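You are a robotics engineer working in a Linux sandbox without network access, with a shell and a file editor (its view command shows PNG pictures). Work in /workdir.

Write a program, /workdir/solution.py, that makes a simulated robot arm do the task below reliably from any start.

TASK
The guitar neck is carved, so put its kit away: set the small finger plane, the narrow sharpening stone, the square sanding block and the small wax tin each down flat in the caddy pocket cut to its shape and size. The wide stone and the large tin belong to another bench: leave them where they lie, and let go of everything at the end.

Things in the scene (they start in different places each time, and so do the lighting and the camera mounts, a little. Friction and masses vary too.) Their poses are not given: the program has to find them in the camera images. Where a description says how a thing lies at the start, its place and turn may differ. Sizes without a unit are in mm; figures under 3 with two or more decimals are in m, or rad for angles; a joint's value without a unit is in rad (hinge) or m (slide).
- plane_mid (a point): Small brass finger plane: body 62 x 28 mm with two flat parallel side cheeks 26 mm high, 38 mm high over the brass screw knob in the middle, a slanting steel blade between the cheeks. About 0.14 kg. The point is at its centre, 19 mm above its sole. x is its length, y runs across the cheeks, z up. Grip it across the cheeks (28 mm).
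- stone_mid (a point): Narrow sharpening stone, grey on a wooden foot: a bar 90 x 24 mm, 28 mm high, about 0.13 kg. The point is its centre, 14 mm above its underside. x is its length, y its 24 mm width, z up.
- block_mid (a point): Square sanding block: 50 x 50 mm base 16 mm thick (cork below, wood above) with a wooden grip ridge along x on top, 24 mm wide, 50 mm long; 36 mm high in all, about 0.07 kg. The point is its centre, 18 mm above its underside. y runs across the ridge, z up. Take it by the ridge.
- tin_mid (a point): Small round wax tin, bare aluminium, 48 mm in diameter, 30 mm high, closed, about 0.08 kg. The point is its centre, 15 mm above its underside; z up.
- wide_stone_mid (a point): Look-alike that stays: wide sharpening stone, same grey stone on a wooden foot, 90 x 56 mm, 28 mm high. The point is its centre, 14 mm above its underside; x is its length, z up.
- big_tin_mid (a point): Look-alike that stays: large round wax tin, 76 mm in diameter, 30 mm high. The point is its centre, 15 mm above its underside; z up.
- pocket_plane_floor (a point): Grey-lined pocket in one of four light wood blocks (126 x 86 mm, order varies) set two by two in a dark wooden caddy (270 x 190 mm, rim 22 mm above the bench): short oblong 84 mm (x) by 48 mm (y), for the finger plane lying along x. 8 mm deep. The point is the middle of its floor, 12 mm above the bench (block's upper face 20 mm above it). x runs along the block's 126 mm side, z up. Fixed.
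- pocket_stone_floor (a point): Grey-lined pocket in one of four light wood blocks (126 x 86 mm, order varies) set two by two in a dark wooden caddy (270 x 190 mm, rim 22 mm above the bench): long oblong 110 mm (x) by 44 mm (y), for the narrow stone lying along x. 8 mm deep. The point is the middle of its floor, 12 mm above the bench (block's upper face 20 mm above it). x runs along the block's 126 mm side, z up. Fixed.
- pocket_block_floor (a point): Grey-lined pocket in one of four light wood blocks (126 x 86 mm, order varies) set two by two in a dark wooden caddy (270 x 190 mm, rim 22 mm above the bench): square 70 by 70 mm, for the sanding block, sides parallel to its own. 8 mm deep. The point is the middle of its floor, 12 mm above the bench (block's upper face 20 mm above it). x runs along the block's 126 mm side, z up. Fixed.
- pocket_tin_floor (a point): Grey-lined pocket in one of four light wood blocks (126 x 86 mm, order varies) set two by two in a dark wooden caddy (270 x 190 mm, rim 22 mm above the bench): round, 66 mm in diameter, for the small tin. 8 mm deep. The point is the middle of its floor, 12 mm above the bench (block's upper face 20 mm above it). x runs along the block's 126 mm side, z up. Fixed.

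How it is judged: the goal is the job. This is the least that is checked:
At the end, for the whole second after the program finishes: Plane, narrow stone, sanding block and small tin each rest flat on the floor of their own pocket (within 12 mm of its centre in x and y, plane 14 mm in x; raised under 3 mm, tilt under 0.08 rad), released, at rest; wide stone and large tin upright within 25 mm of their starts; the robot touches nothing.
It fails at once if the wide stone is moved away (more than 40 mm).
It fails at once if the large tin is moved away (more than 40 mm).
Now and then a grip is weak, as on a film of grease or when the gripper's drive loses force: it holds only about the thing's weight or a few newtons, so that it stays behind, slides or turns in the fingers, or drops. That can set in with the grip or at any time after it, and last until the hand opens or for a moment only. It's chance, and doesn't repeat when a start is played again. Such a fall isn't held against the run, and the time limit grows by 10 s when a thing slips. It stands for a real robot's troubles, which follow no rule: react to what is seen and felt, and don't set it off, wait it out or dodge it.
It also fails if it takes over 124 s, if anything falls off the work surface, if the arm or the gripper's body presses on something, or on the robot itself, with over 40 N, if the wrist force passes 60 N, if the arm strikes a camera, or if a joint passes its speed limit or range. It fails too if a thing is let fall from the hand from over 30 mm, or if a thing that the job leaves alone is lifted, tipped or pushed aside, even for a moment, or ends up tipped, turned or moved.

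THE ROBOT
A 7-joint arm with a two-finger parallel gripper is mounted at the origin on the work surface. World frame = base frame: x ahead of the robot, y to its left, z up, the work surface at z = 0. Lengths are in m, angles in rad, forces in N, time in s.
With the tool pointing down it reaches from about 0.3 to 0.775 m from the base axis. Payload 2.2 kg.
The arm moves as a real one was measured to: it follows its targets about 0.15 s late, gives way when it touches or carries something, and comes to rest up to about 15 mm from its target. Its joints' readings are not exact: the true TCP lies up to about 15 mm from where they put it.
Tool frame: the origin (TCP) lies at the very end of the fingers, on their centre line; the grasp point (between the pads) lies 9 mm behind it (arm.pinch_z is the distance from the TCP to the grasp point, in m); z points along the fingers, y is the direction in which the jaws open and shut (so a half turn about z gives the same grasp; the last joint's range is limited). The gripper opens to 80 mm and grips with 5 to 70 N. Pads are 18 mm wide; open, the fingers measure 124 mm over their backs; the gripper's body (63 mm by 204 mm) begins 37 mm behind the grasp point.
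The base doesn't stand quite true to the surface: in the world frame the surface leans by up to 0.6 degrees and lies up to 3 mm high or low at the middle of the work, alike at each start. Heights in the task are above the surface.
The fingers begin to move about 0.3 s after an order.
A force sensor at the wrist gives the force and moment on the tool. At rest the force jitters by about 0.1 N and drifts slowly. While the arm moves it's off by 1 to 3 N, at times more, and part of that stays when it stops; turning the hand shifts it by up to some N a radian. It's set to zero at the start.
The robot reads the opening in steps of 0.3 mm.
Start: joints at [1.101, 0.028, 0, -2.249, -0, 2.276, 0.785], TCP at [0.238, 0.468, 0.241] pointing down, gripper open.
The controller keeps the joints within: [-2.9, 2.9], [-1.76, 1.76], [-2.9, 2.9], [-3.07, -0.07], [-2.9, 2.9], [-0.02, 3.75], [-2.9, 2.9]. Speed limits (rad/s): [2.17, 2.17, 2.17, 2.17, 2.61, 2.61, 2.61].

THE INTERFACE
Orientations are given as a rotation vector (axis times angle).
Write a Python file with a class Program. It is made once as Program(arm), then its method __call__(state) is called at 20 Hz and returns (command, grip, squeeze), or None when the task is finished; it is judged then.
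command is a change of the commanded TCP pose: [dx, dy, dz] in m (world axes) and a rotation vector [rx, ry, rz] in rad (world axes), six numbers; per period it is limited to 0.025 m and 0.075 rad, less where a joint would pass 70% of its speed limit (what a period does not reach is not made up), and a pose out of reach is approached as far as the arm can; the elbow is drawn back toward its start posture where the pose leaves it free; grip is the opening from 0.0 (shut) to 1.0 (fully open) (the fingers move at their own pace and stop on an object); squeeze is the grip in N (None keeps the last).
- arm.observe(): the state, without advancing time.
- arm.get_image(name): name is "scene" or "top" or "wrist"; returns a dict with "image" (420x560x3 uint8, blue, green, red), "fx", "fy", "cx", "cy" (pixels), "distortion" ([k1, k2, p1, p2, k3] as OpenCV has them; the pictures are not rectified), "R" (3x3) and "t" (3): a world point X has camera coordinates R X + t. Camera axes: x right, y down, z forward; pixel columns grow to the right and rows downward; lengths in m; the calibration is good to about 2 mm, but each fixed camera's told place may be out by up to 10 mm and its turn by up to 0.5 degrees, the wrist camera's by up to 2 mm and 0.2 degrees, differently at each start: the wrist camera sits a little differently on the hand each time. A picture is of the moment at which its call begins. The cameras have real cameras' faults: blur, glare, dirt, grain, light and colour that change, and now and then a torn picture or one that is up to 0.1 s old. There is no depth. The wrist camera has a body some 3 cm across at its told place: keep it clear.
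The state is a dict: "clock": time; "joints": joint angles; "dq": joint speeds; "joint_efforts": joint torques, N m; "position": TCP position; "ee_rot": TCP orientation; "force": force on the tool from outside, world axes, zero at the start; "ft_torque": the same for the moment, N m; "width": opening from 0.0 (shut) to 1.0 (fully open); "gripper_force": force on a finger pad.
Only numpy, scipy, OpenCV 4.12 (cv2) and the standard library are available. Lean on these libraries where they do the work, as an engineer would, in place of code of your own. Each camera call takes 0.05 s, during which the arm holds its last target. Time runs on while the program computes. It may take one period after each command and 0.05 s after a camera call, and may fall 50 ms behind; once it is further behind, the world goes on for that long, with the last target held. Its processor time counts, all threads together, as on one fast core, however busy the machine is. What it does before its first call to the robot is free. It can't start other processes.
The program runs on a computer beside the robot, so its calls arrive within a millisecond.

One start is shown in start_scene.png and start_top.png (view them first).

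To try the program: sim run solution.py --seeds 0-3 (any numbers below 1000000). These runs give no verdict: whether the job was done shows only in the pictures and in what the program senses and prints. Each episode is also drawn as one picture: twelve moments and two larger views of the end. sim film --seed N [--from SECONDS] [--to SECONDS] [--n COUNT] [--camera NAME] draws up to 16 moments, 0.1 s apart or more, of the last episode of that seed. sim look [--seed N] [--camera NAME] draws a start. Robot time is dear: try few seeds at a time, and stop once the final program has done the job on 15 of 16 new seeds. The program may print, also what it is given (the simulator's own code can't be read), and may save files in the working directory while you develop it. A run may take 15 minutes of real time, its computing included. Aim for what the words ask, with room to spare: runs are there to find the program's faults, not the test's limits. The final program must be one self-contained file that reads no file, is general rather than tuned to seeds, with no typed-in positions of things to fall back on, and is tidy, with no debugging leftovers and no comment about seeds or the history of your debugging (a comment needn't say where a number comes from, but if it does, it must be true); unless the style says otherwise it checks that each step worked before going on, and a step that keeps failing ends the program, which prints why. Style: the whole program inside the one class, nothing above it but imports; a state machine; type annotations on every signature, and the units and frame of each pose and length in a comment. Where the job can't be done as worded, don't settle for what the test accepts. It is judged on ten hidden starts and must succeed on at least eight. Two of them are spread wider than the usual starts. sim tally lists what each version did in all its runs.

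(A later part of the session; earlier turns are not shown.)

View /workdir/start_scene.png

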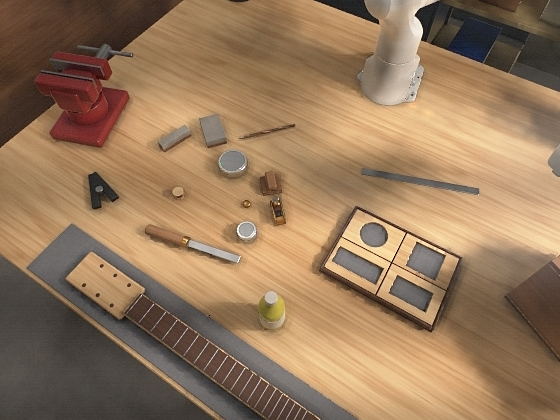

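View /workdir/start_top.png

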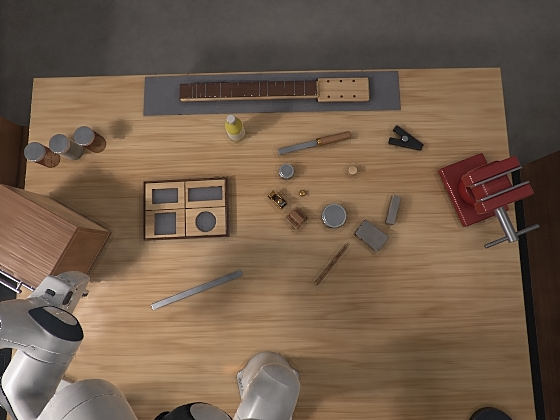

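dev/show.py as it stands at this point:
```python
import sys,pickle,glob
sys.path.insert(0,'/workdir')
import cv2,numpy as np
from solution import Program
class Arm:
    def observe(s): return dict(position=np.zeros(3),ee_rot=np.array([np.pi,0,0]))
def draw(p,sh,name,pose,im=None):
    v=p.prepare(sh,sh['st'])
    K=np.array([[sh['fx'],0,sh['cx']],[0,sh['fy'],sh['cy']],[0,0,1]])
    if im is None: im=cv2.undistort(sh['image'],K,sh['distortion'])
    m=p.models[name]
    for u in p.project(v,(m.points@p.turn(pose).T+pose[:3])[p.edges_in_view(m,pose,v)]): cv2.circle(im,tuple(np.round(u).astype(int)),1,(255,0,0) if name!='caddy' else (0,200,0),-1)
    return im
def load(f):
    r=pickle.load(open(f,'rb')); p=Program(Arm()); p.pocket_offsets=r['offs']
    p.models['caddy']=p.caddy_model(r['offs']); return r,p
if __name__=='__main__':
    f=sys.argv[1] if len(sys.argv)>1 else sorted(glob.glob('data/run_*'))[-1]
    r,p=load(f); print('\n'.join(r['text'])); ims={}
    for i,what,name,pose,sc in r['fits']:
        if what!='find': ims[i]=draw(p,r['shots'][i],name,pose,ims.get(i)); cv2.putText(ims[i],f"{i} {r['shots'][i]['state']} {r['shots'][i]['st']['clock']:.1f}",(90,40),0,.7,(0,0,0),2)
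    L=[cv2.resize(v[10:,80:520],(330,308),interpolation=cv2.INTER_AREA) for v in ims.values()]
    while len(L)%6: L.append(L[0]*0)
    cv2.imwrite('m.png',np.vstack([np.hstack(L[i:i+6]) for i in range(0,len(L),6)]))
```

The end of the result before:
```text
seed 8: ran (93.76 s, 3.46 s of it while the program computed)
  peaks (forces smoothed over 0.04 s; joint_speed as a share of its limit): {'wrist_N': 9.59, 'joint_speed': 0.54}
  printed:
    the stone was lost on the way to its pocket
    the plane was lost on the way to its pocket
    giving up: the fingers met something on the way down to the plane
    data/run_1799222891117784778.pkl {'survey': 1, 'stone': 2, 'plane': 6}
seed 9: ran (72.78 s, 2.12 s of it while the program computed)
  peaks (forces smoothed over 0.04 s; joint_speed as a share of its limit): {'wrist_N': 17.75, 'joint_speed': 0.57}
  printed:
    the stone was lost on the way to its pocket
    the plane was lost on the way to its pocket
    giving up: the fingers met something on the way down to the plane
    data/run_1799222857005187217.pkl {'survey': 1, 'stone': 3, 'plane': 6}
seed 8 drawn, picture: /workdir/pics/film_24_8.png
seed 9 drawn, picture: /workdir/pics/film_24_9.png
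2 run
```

```bash
cd /workdir; python3 dev/show.py data/run_1799222891117784778.pkl | sed -n '14,75p'; cp m.png m2.png; python3 dev/show.py data/run_1799222857005187217.pkl | sed -n '14,85p'
```

View /workdir/m2.png

View /workdir/m.png

```text
14.5 -> grasp stone w=42.0 err=[ 0.1  3.  -1.  -0.3 -5.5  6.5] z=69.2 F=[ 0.3 -0.1 -0.1]
16.7 -> lift stone w=23.5 err=[-1.8  0.7 -0.5  1.8 -0.5  2.1] z=22.2 F=[0.2 0.1 0.1]
17.9 -> carry stone w=23.5 err=[ 0.3  0.8  2.6  5.1 -6.8  0.9] z=49.4 F=[ 0.2 -0.1 -1.3]
18.9 TEST DROP
19.2 -> lower stone w=23.5 err=[-18.1  -1.9   0.4  -1.7 -16.5  27. ] z=67.2 F=[-1.6  1.2 -1.7]
20.4 -> recover stone w=0.3 err=[ 2.1  0.2 -2.4 -1.5 -1.1 19.4] z=70.0 F=[ 0.2 -0.3  0.1]
22.6    caddy caddy [462.3 229.8   5.5  97.1   0. ] 1.07
22.6    POCKET stone False [ 8.5 -6.7  0. ] 0.7
22.6    POCKET stone False [ 9.5 -6.2  7.8] 0.6
22.6    measure stone [518.8 182.   25.3  97.7   0. ] 0.46
22.6    caddy caddy [462.2 229.8   5.5  97.2   0. ] 1.07
22.6    POCKET stone False [52.6 25.1 -0.1] -1.9
22.6    POCKET stone False [53.  24.1  4.3] -1.9
22.6    measure stone [483.4 221.4  21.8 185.3   0. ] 0.18
22.6    caddy caddy [462.3 229.8   5.3  97.1   0. ] 1.07
22.6    POCKET stone False [52.5 -3.6  0.1] -0.1
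22.6    POCKET stone False [52.7 -3.4  0.7] -0.0
22.6    measure stone [510.7 224.4  18.  187.1   0. ] 0.19
22.6    grasp [0.0, 0.0, 0.0, 0.024] room 0.183 0.177
22.6 -> approach stone w=80.1 err=[  1.1   1.5   3.9   1.    0.  -16.3] z=166.0 F=[ 0.5 -0.  -0.3]
23.7    caddy caddy [462.3 229.8   5.9  97.    0. ] 1.10
23.7    POCKET stone False [ 8.1 -6.8 -0.2] 1.4
23.7    POCKET stone False [ 7.9 -6.7 -1.5] 1.1
23.7    measure stone [519.5 180.3  16.5  98.1   0. ] 0.47
23.7    POCKET stone False [ 7.9 -6.7 -1.5] 1.1
23.7    grasp [0.0, 0.0, 0.0, 0.024] room 0.181 0.177
25.4    caddy caddy [461.7 231.8   5.6  97.3   0. ] 0.96
25.4    POCKET stone False [ 9.6 -6.4  0.6] 0.6
25.4    POCKET stone False [10.5 -6.5  3.9] 0.5
25.4    measure stone [518.6 185.1  21.5  97.8   0. ] 0.68
25.6 -> grasp stone w=42.0 err=[ 1.1  3.4 -1.7 -4.4 -3.6 -9.5] z=78.0 F=[ 0.2 -0.2 -0. ]
27.7 -> lift stone w=23.5 err=[-1.8 -0.7 -0.2 -3.8  1.4  7. ] z=36.0 F=[ 0.1  0.1 -0.2]
28.9 -> carry stone w=23.5 err=[ 0.8 -0.   1.2 -0.1 -4.4  5.8] z=64.3 F=[ 0.3 -0.1 -1.3]
30.2 -> lower stone w=23.5 err=[-4.  -2.2 -3.1  3.9  0.6  9.3] z=69.5 F=[ 0.3 -0.  -0.9]
30.4    caddy caddy [461.6 232.    5.2  97.3   0. ] 0.93
32.7 -> release stone w=23.5 err=[-0.4  0.1 -7.8  2.3  3.4  6. ] z=35.7 F=[-0.5 -0.2  2.9]
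35.6    caddy caddy [462.2 229.8   5.7  97.    0. ] 1.06
35.6    POCKET stone True [-1.6 -0.1  0.9] -0.5
35.6    measure stone [514.  170.1  18.6  96.6   0. ] 0.56
35.6    POCKET stone True [-1.6 -0.1  0.9] -0.5
35.6    grasp [-3.142, 0.0, 0.0, 0.028] room 0.064 0.102
35.6 -> approach plane w=41.7 err=[ 1.8  0.8 -1.2  7.  -2.2 -1.4] z=171.4 F=[ 0.3 -0.1  0.1]
38.3    measure plane [ 510.2 -411.3    5.8  178.4    0. ] 0.95
38.3    grasp [-3.142, 0.0, 0.0, 0.028] room 0.060 0.102
39.8    measure plane [ 513.1 -409.6    5.9  179.     0. ] 0.91
40.1 -> grasp plane w=46.1 err=[ 0.2  2.3 -2.3 -5.3  3.6 -7.6] z=67.9 F=[ 0.1  0.2 -0.2]
42.3 -> lift plane w=27.7 err=[-0.8  1.  -0.2 -4.   2.5 -2.7] z=19.4 F=[-0.5  0.7  0.3]
43.5 -> carry plane w=27.7 err=[-0.3  0.5  3.3 -5.8 -4.1 -2.2] z=46.4 F=[-0.2  0.4 -1.4]
46.9 TEST DROP
47.5 -> recover plane w=18.1 err=[22.8 25.1  0.  -8.6  1.8 91.1] z=83.7 F=[ 0.6 -1.2  0.3]
49.8    caddy caddy [462.1 229.1   6.2  97.1   0. ] 0.94
49.8    POCKET plane False [-95.  124.   -0.1] -1.1
49.8    POCKET plane False [-94.9 124.1   1.8] -1.4
49.8    measure plane [386.4 188.6  19.9 455.7   0. ] 0.19
49.8    caddy caddy [462.1 229.    6.2  97.1   0. ] 0.94
49.8    POCKET plane False [-92.6 147.6   0.2] -0.2
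49.8    POCKET plane False [-92.3 147.2   4.5] -0.3
49.8    measure plane [363.1 188.2  22.6 276.8   0. ] 0.24
49.8    measure plane [339.1 113.    5.9 444.4   0. ] 0.50
49.8    grasp [-6.283, 0.0, 0.0, 0.028] room 0.297 0.102
49.8 -> approach plane w=80.1 err=[  3.6   0.4  -1.4   0.1 -15.4  10.6] z=172.1 F=[0.3 0.1 0. ]
51.3    measure plane [338.  112.7   6.  624.2   0. ] 0.59
13.7 -> grasp stone w=42.0 err=[ 0.9  2.1 -1.1 -1.6  1.2  4.1] z=64.9 F=[-0.3 -0.2 -0.2]
15.9 -> lift stone w=23.5 err=[-1.8  1.1  1.3 -3.6  2.6  3. ] z=16.3 F=[-0.1 -0.1 -0.3]
17.2 -> carry stone w=23.5 err=[ 1.4 -2.3  0.3 -9.  -1.  -9.8] z=47.7 F=[-0.1 -0.2 -1.7]
18.1 TEST DROP
18.8 -> recover stone w=14.0 err=[12.4 32.4  0.  -9.3  9.2 80.2] z=77.5 F=[-0.1 -0.3  0.3]
21.2    measure stone [433.9   1.5   5.4 246.    0. ] 1.08
21.2    measure stone [433.9   1.6   5.7 246.    0. ] 1.08
21.2    measure stone [475.5  15.1   4.7 151.3   0. ] 0.36
21.2    grasp [-3.142, 0.0, 0.0, 0.024] room 0.219 0.180
21.2 -> approach stone w=80.1 err=[ 3.3  0.1 -1.3  4.  -5.5  0.2] z=174.8 F=[-0.1 -0.1 -0.2]
22.4    measure stone [434.7   0.5   4.9 245.8   0. ] 1.21
22.4    grasp [-3.142, 0.0, 0.0, 0.024] room 0.218 0.180
24.1    measure stone [435.    2.6   4.1 246.1   0. ] 1.23
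24.3 -> grasp stone w=42.0 err=[-0.4  2.5  0.8 -3.5  2.2 12.5] z=63.9 F=[-0.1 -0.5 -0.2]
26.6 -> lift stone w=23.5 err=[-1.9 -0.   1.4 -3.8  1.9  7.5] z=17.1 F=[-0.2 -0.2 -0.4]
27.8 -> carry stone w=23.5 err=[ 2.1  0.   0.  -3.6 -3.4  7.1] z=48.9 F=[-0.2 -0.2 -1.9]
29.6 -> lower stone w=23.5 err=[11.9  1.7 -6.4 -8.4  5.  -0.6] z=75.3 F=[ 0.5 -0.3 -1.3]
30.1    caddy caddy [541.6 281.2   7.2  97.1   0. ] 0.88
32.4 -> release stone w=23.5 err=[-0.6  0.3 -7.3  4.   2.4 12.6] z=32.1 F=[-1.1 -0.5  3.2]
35.4    caddy caddy [542.2 279.5   8.3  96.9   0. ] 1.01
35.4    POCKET stone False [ 8.6 -2.3  0.3] -0.6
35.4    POCKET stone False [ 8.9 -2.2  2.3] -0.5
35.4    measure stone [507.4 219.8  22.6 276.5   0. ] 0.70
35.4    POCKET stone False [ 8.9 -2.2  2.3] -0.5
35.4    grasp [-3.142, 0.0, 0.0, 0.024] room 0.169 0.178
35.4 -> approach stone w=41.7 err=[ 1.4  1.6 -0.7  5.9 -4.1 -1.7] z=173.3 F=[-0.3  0.  -0.2]
36.3    caddy caddy [542.2 279.5   8.7  96.9   0. ] 1.05
36.3    POCKET stone True [-1.  -2.7 -0. ] -0.3
36.3    measure stone [508.9 210.1  20.7 276.6   0. ] 0.69
36.3    POCKET stone True [-1.  -2.7 -0. ] -0.3
36.3    grasp [0.0, 0.0, 0.0, 0.028] room 0.135 0.050
37.8    measure plane [519.9 -15.7   5.6  99.3   0. ] 0.88
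37.8    grasp [0.0, 0.0, 0.0, 0.028] room 0.137 0.050
39.7    measure plane [520.3 -13.8   4.9  99.9   0. ] 0.92
40.0 -> grasp plane w=46.1 err=[ 1.2  0.3 -0.8  3.   1.6  5.2] z=66.2 F=[-0.3 -0.1 -0.2]
42.2 -> lift plane w=27.7 err=[-1.8 -0.7  0.3 -2.6  1.9  6.5] z=17.9 F=[-0.4 -0.1 -0.3]
43.5 -> carry plane w=27.7 err=[ 1.5 -1.   1.3 -5.1 -3.6  2.6] z=47.2 F=[-0.4  0.1 -1.6]
45.4 TEST DROP
46.0 -> recover plane w=18.1 err=[ 18.8  20.3   0.  -15.9   6.9 -16.8] z=84.7 F=[ 0.2  0.1 -0.2]
48.3    measure plane [416.7 265.9   6.8 278.7   0. ] 0.48
48.3    caddy caddy [541.6 280.    8.7  96.9   0. ] 0.92
48.3    POCKET plane False [ -6.3 -33.   -0.2] -0.4
48.3    POCKET plane False [ -5.  -31.9   3.4] -0.4
48.3    measure plane [522.5 337.1  24.  276.5   0. ] 0.25
48.3    caddy caddy [541.6 280.    8.7  96.9   0. ] 0.92
48.3    POCKET plane False [-96.   35.1  -0.1] 0.4
48.3    POCKET plane False [-93.5  35.1   5.1] 0.1
48.3    measure plane [466.6 241.3  25.7  97.    0. ] 0.23
48.3    grasp [-3.142, 0.0, 0.0, 0.028] room 0.127 0.050
48.3 -> approach plane w=80.1 err=[ 2.5  1.8 -1.1  6.3 -4.1  0.9] z=174.8 F=[-0.3  0.2 -0.2]
49.7    measure plane [416.2 266.1   7.1 277.8   0. ] 0.50
49.7    grasp [-3.142, 0.0, 0.0, 0.028] room 0.126 0.050
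51.5    measure plane [415.3 268.    6.4 279.6   0. ] 0.46
51.7 -> grasp plane w=46.1 err=[ 0.4  2.2 -1.5 -5.6  2.1 24.5] z=68.4 F=[-0.1 -0.2 -0. ]
52.9    grasp [-3.142, 0.0, 0.0, 0.028] room 0.126 0.050
52.9 -> approach plane w=46.1 err=[ 0.4 -0.7  0.3 -5.  -0.1 -0.4] z=28.8 F=[-3.5 -1.5  8.3]
55.3    measure plane [416.  266.    7.4 278.9   0. ] 0.52
55.3    grasp [-3.142, 0.0, 0.0, 0.028] room 0.128 0.050
57.1    measure plane [415.3 268.3   7.  279.5   0. ] 0.47
57.4 -> grasp plane w=46.1 err=[-0.1  2.2 -0.8 -2.1  1.2  2.8] z=68.0 F=[-0.1 -0.3 -0.1]
58.6    grasp [-3.142, 0.0, 0.0, 0.028] room 0.126 0.050
58.6 -> approach plane w=45.8 err=[ 0.2 -1.2  0.3 -4.1  0.8 -2. ] z=28.8 F=[-7.1 -4.3  8.9]
61.0    measure plane [415.4 269.2   7.2 458.8   0. ] 0.52
61.0    grasp [-6.283, 0.0, 0.0, 0.028] room 0.125 0.050
62.7    measure plane [415.2 268.8   5.9 460.    0. ] 0.49
63.0 -> grasp plane w=46.1 err=[ 0.1 -0.4 -0.8 -3.   0.9 19.3] z=67.9 F=[-0.3 -0.  -0.2]
64.1    grasp [-6.283, 0.0, 0.0, 0.028] room 0.126 0.050
64.1 -> approach plane w=46.1 err=[ 0.5 -1.3  0.3 -4.2 -0.6  0.7] z=28.6 F=[-14.3  -8.   35.5]
66.6    measure plane [416.1 266.2   7.2 638.5   0. ] 0.50
66.6    grasp [-9.425, 0.0, 0.0, 0.028] room 0.127 0.050
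68.3    measure plane [415.2 268.1   6.6 639.9   0. ] 0.46
68.5 -> grasp plane w=46.1 err=[-1.1  3.  -0.7 -0.6  2.1 24.9] z=67.8 F=[ 0.2 -0.5 -0.2]
```

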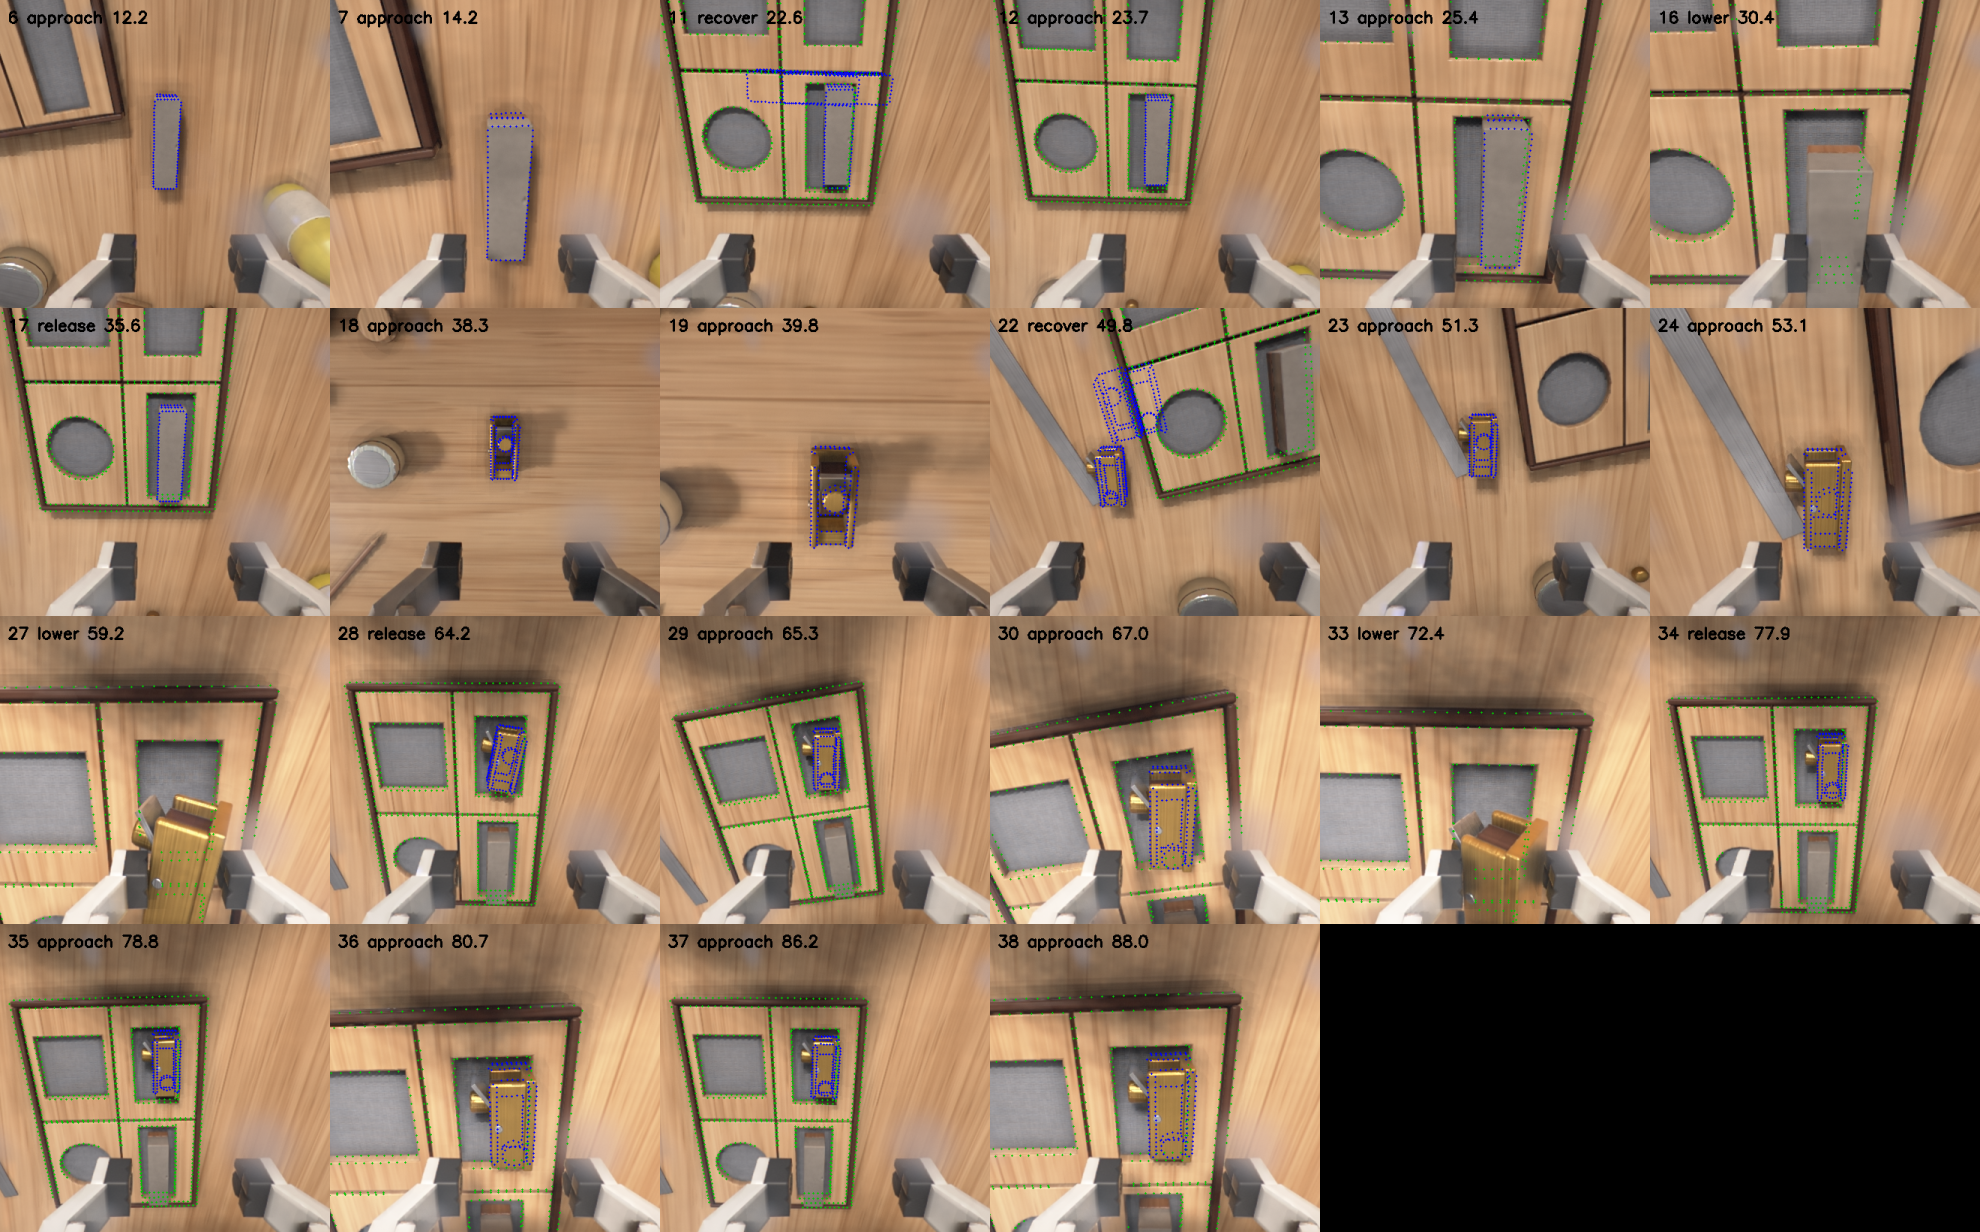

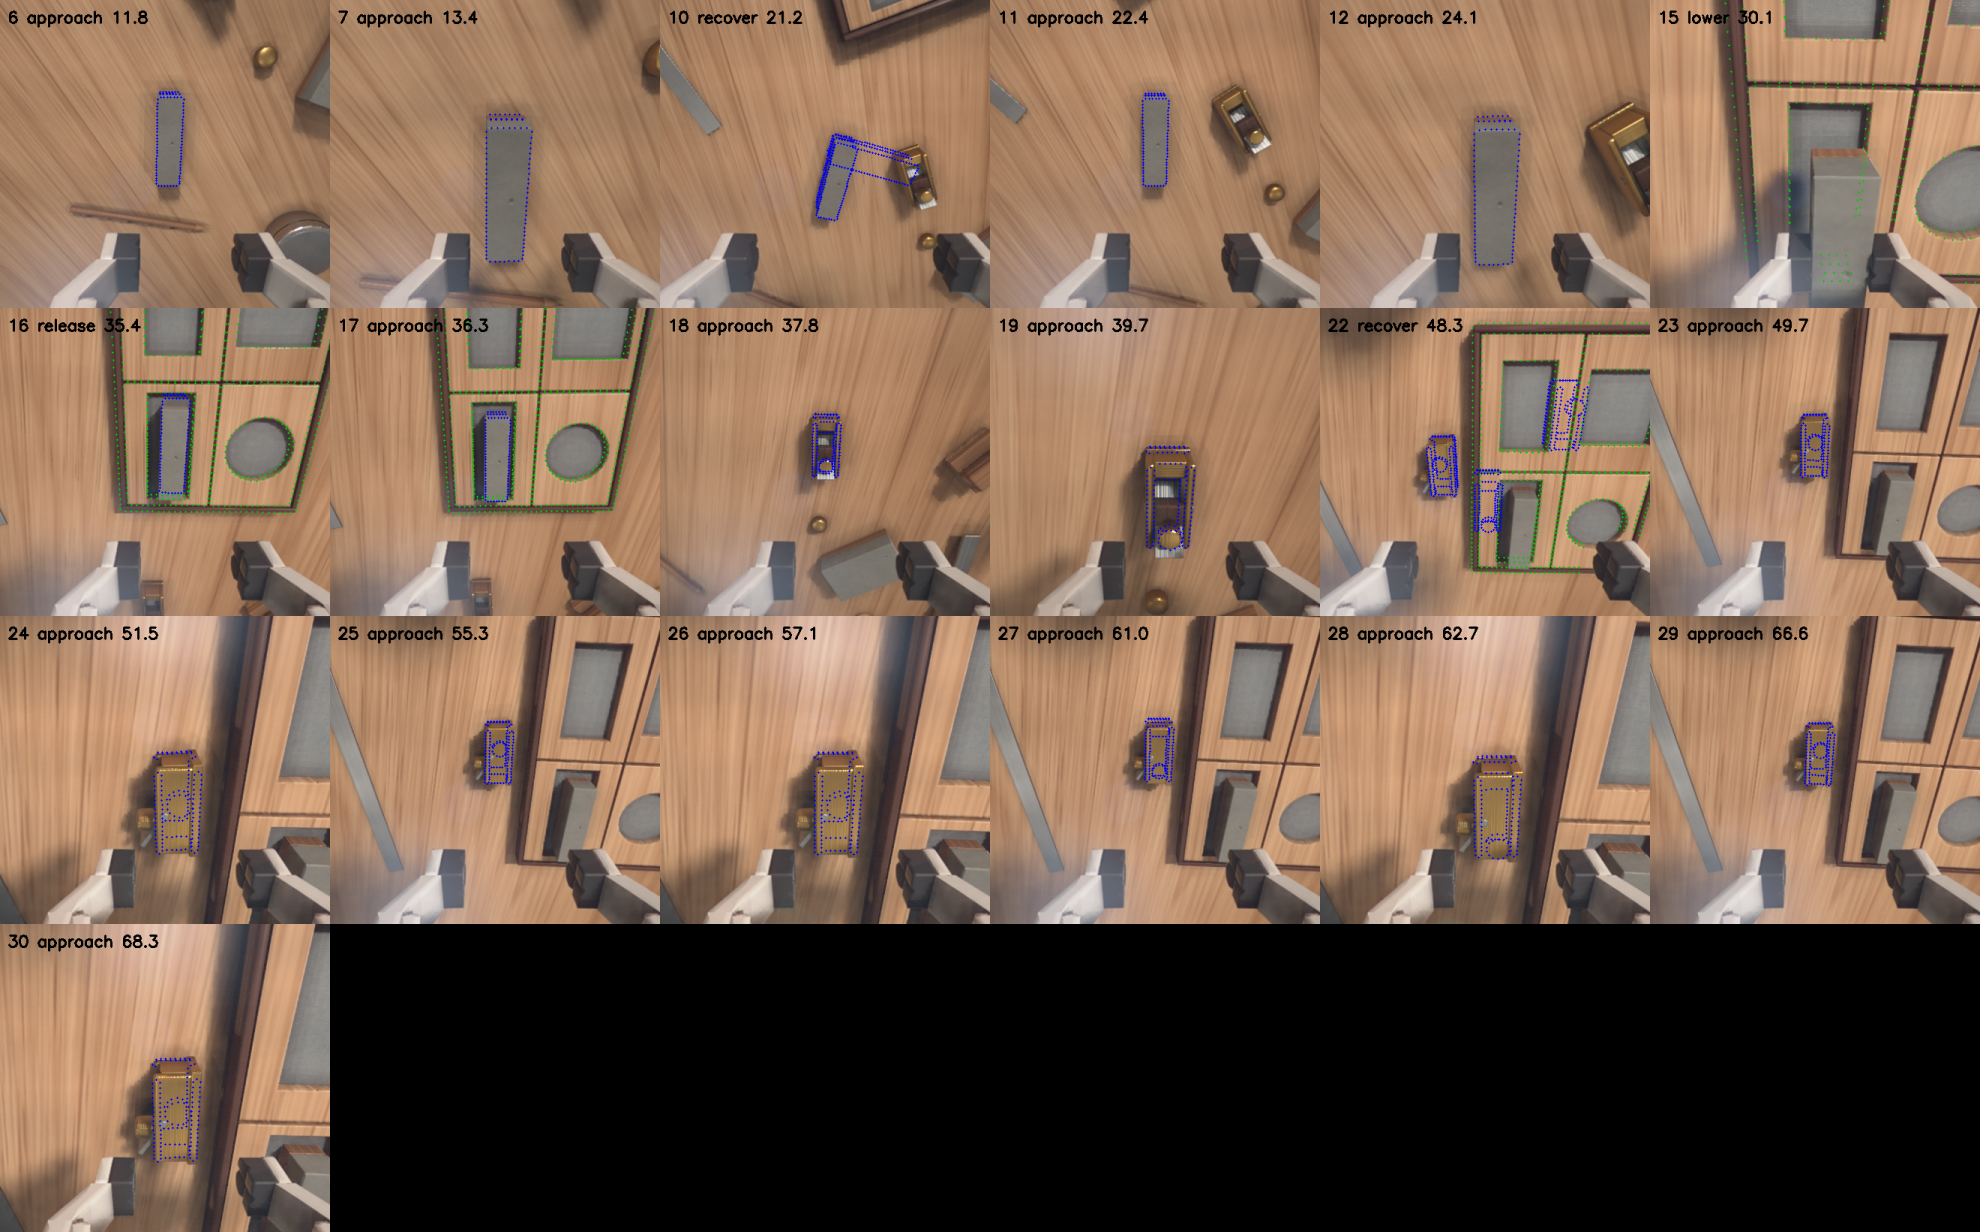

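```bash
cd /workdir; sim film --seed 9 --from 46.6 --to 47.7 --n 12 --camera wrist; python3 - <<'E'
import pickle,glob,numpy as np
for f in sorted(glob.glob('data/run_*.pkl')):
    L=pickle.load(open(f,'rb'))['log']; out=[]
    for a,b in zip(L,L[1:]):
        if b['state']=='lift' and a['state']=='grasp': out.append((b['thing'],round(b['width']*80,1)))
        if b['state'] in('lift','carry','lower') and abs(a['gripper_force']-b['gripper_force'])>5: out.append(f"{b['clock']:.2f} {b['state']} gf {b['gripper_force']:.0f}")
    print(f[-12:],*out)
E
```

View /workdir/pics/part_0_9.png

```text
picture: /workdir/pics/part_1_9.png
98342071.pkl ('stone', 23.5)
69850263.pkl ('stone', 23.5) ('plane', 27.7) ('block', 23.5) ('tin', 47.1)
72656914.pkl
09049501.pkl ('stone', 23.5) 15.44 lift gf 11 16.09 lift gf 1 ('stone', 23.5) ('plane', 27.7) ('block', 23.5) ('tin', 47.1)
12293025.pkl ('stone', 23.5) ('plane', 27.7) ('block', 26.4) ('tin', 47.1)
44364765.pkl ('stone', 23.5) ('plane', 27.7) ('block', 23.5) ('tin', 47.1)
51455076.pkl ('stone', 23.5) ('plane', 56.9) ('block', 23.5) ('tin', 47.1)
23556583.pkl ('stone', 23.5) ('plane', 27.7) ('block', 23.5) ('tin', 47.1)
63541807.pkl ('stone', 23.5) 17.68 lift gf 8 18.28 lift gf 0 ('stone', 23.5) ('plane', 27.7) ('block', 23.5) ('tin', 47.1)
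48727503.pkl ('stone', 26.4) ('plane', 27.7) ('block', 23.5) ('tin', 47.1) 68.12 lift gf 17 68.17 lift gf 8 ('tin', 47.1)
05187217.pkl ('stone', 23.5) 18.50 carry gf 0 ('stone', 23.5) ('plane', 27.7) 45.70 carry gf 0
17784778.pkl ('stone', 23.5) 19.25 lower gf 0 ('stone', 23.5) ('plane', 27.7) 47.22 carry gf 0 ('plane', 31.8) ('plane', 35.6)
```

```text
The path /workdir/pics/part_0_9.png does not exist. Please provide a valid path.
```

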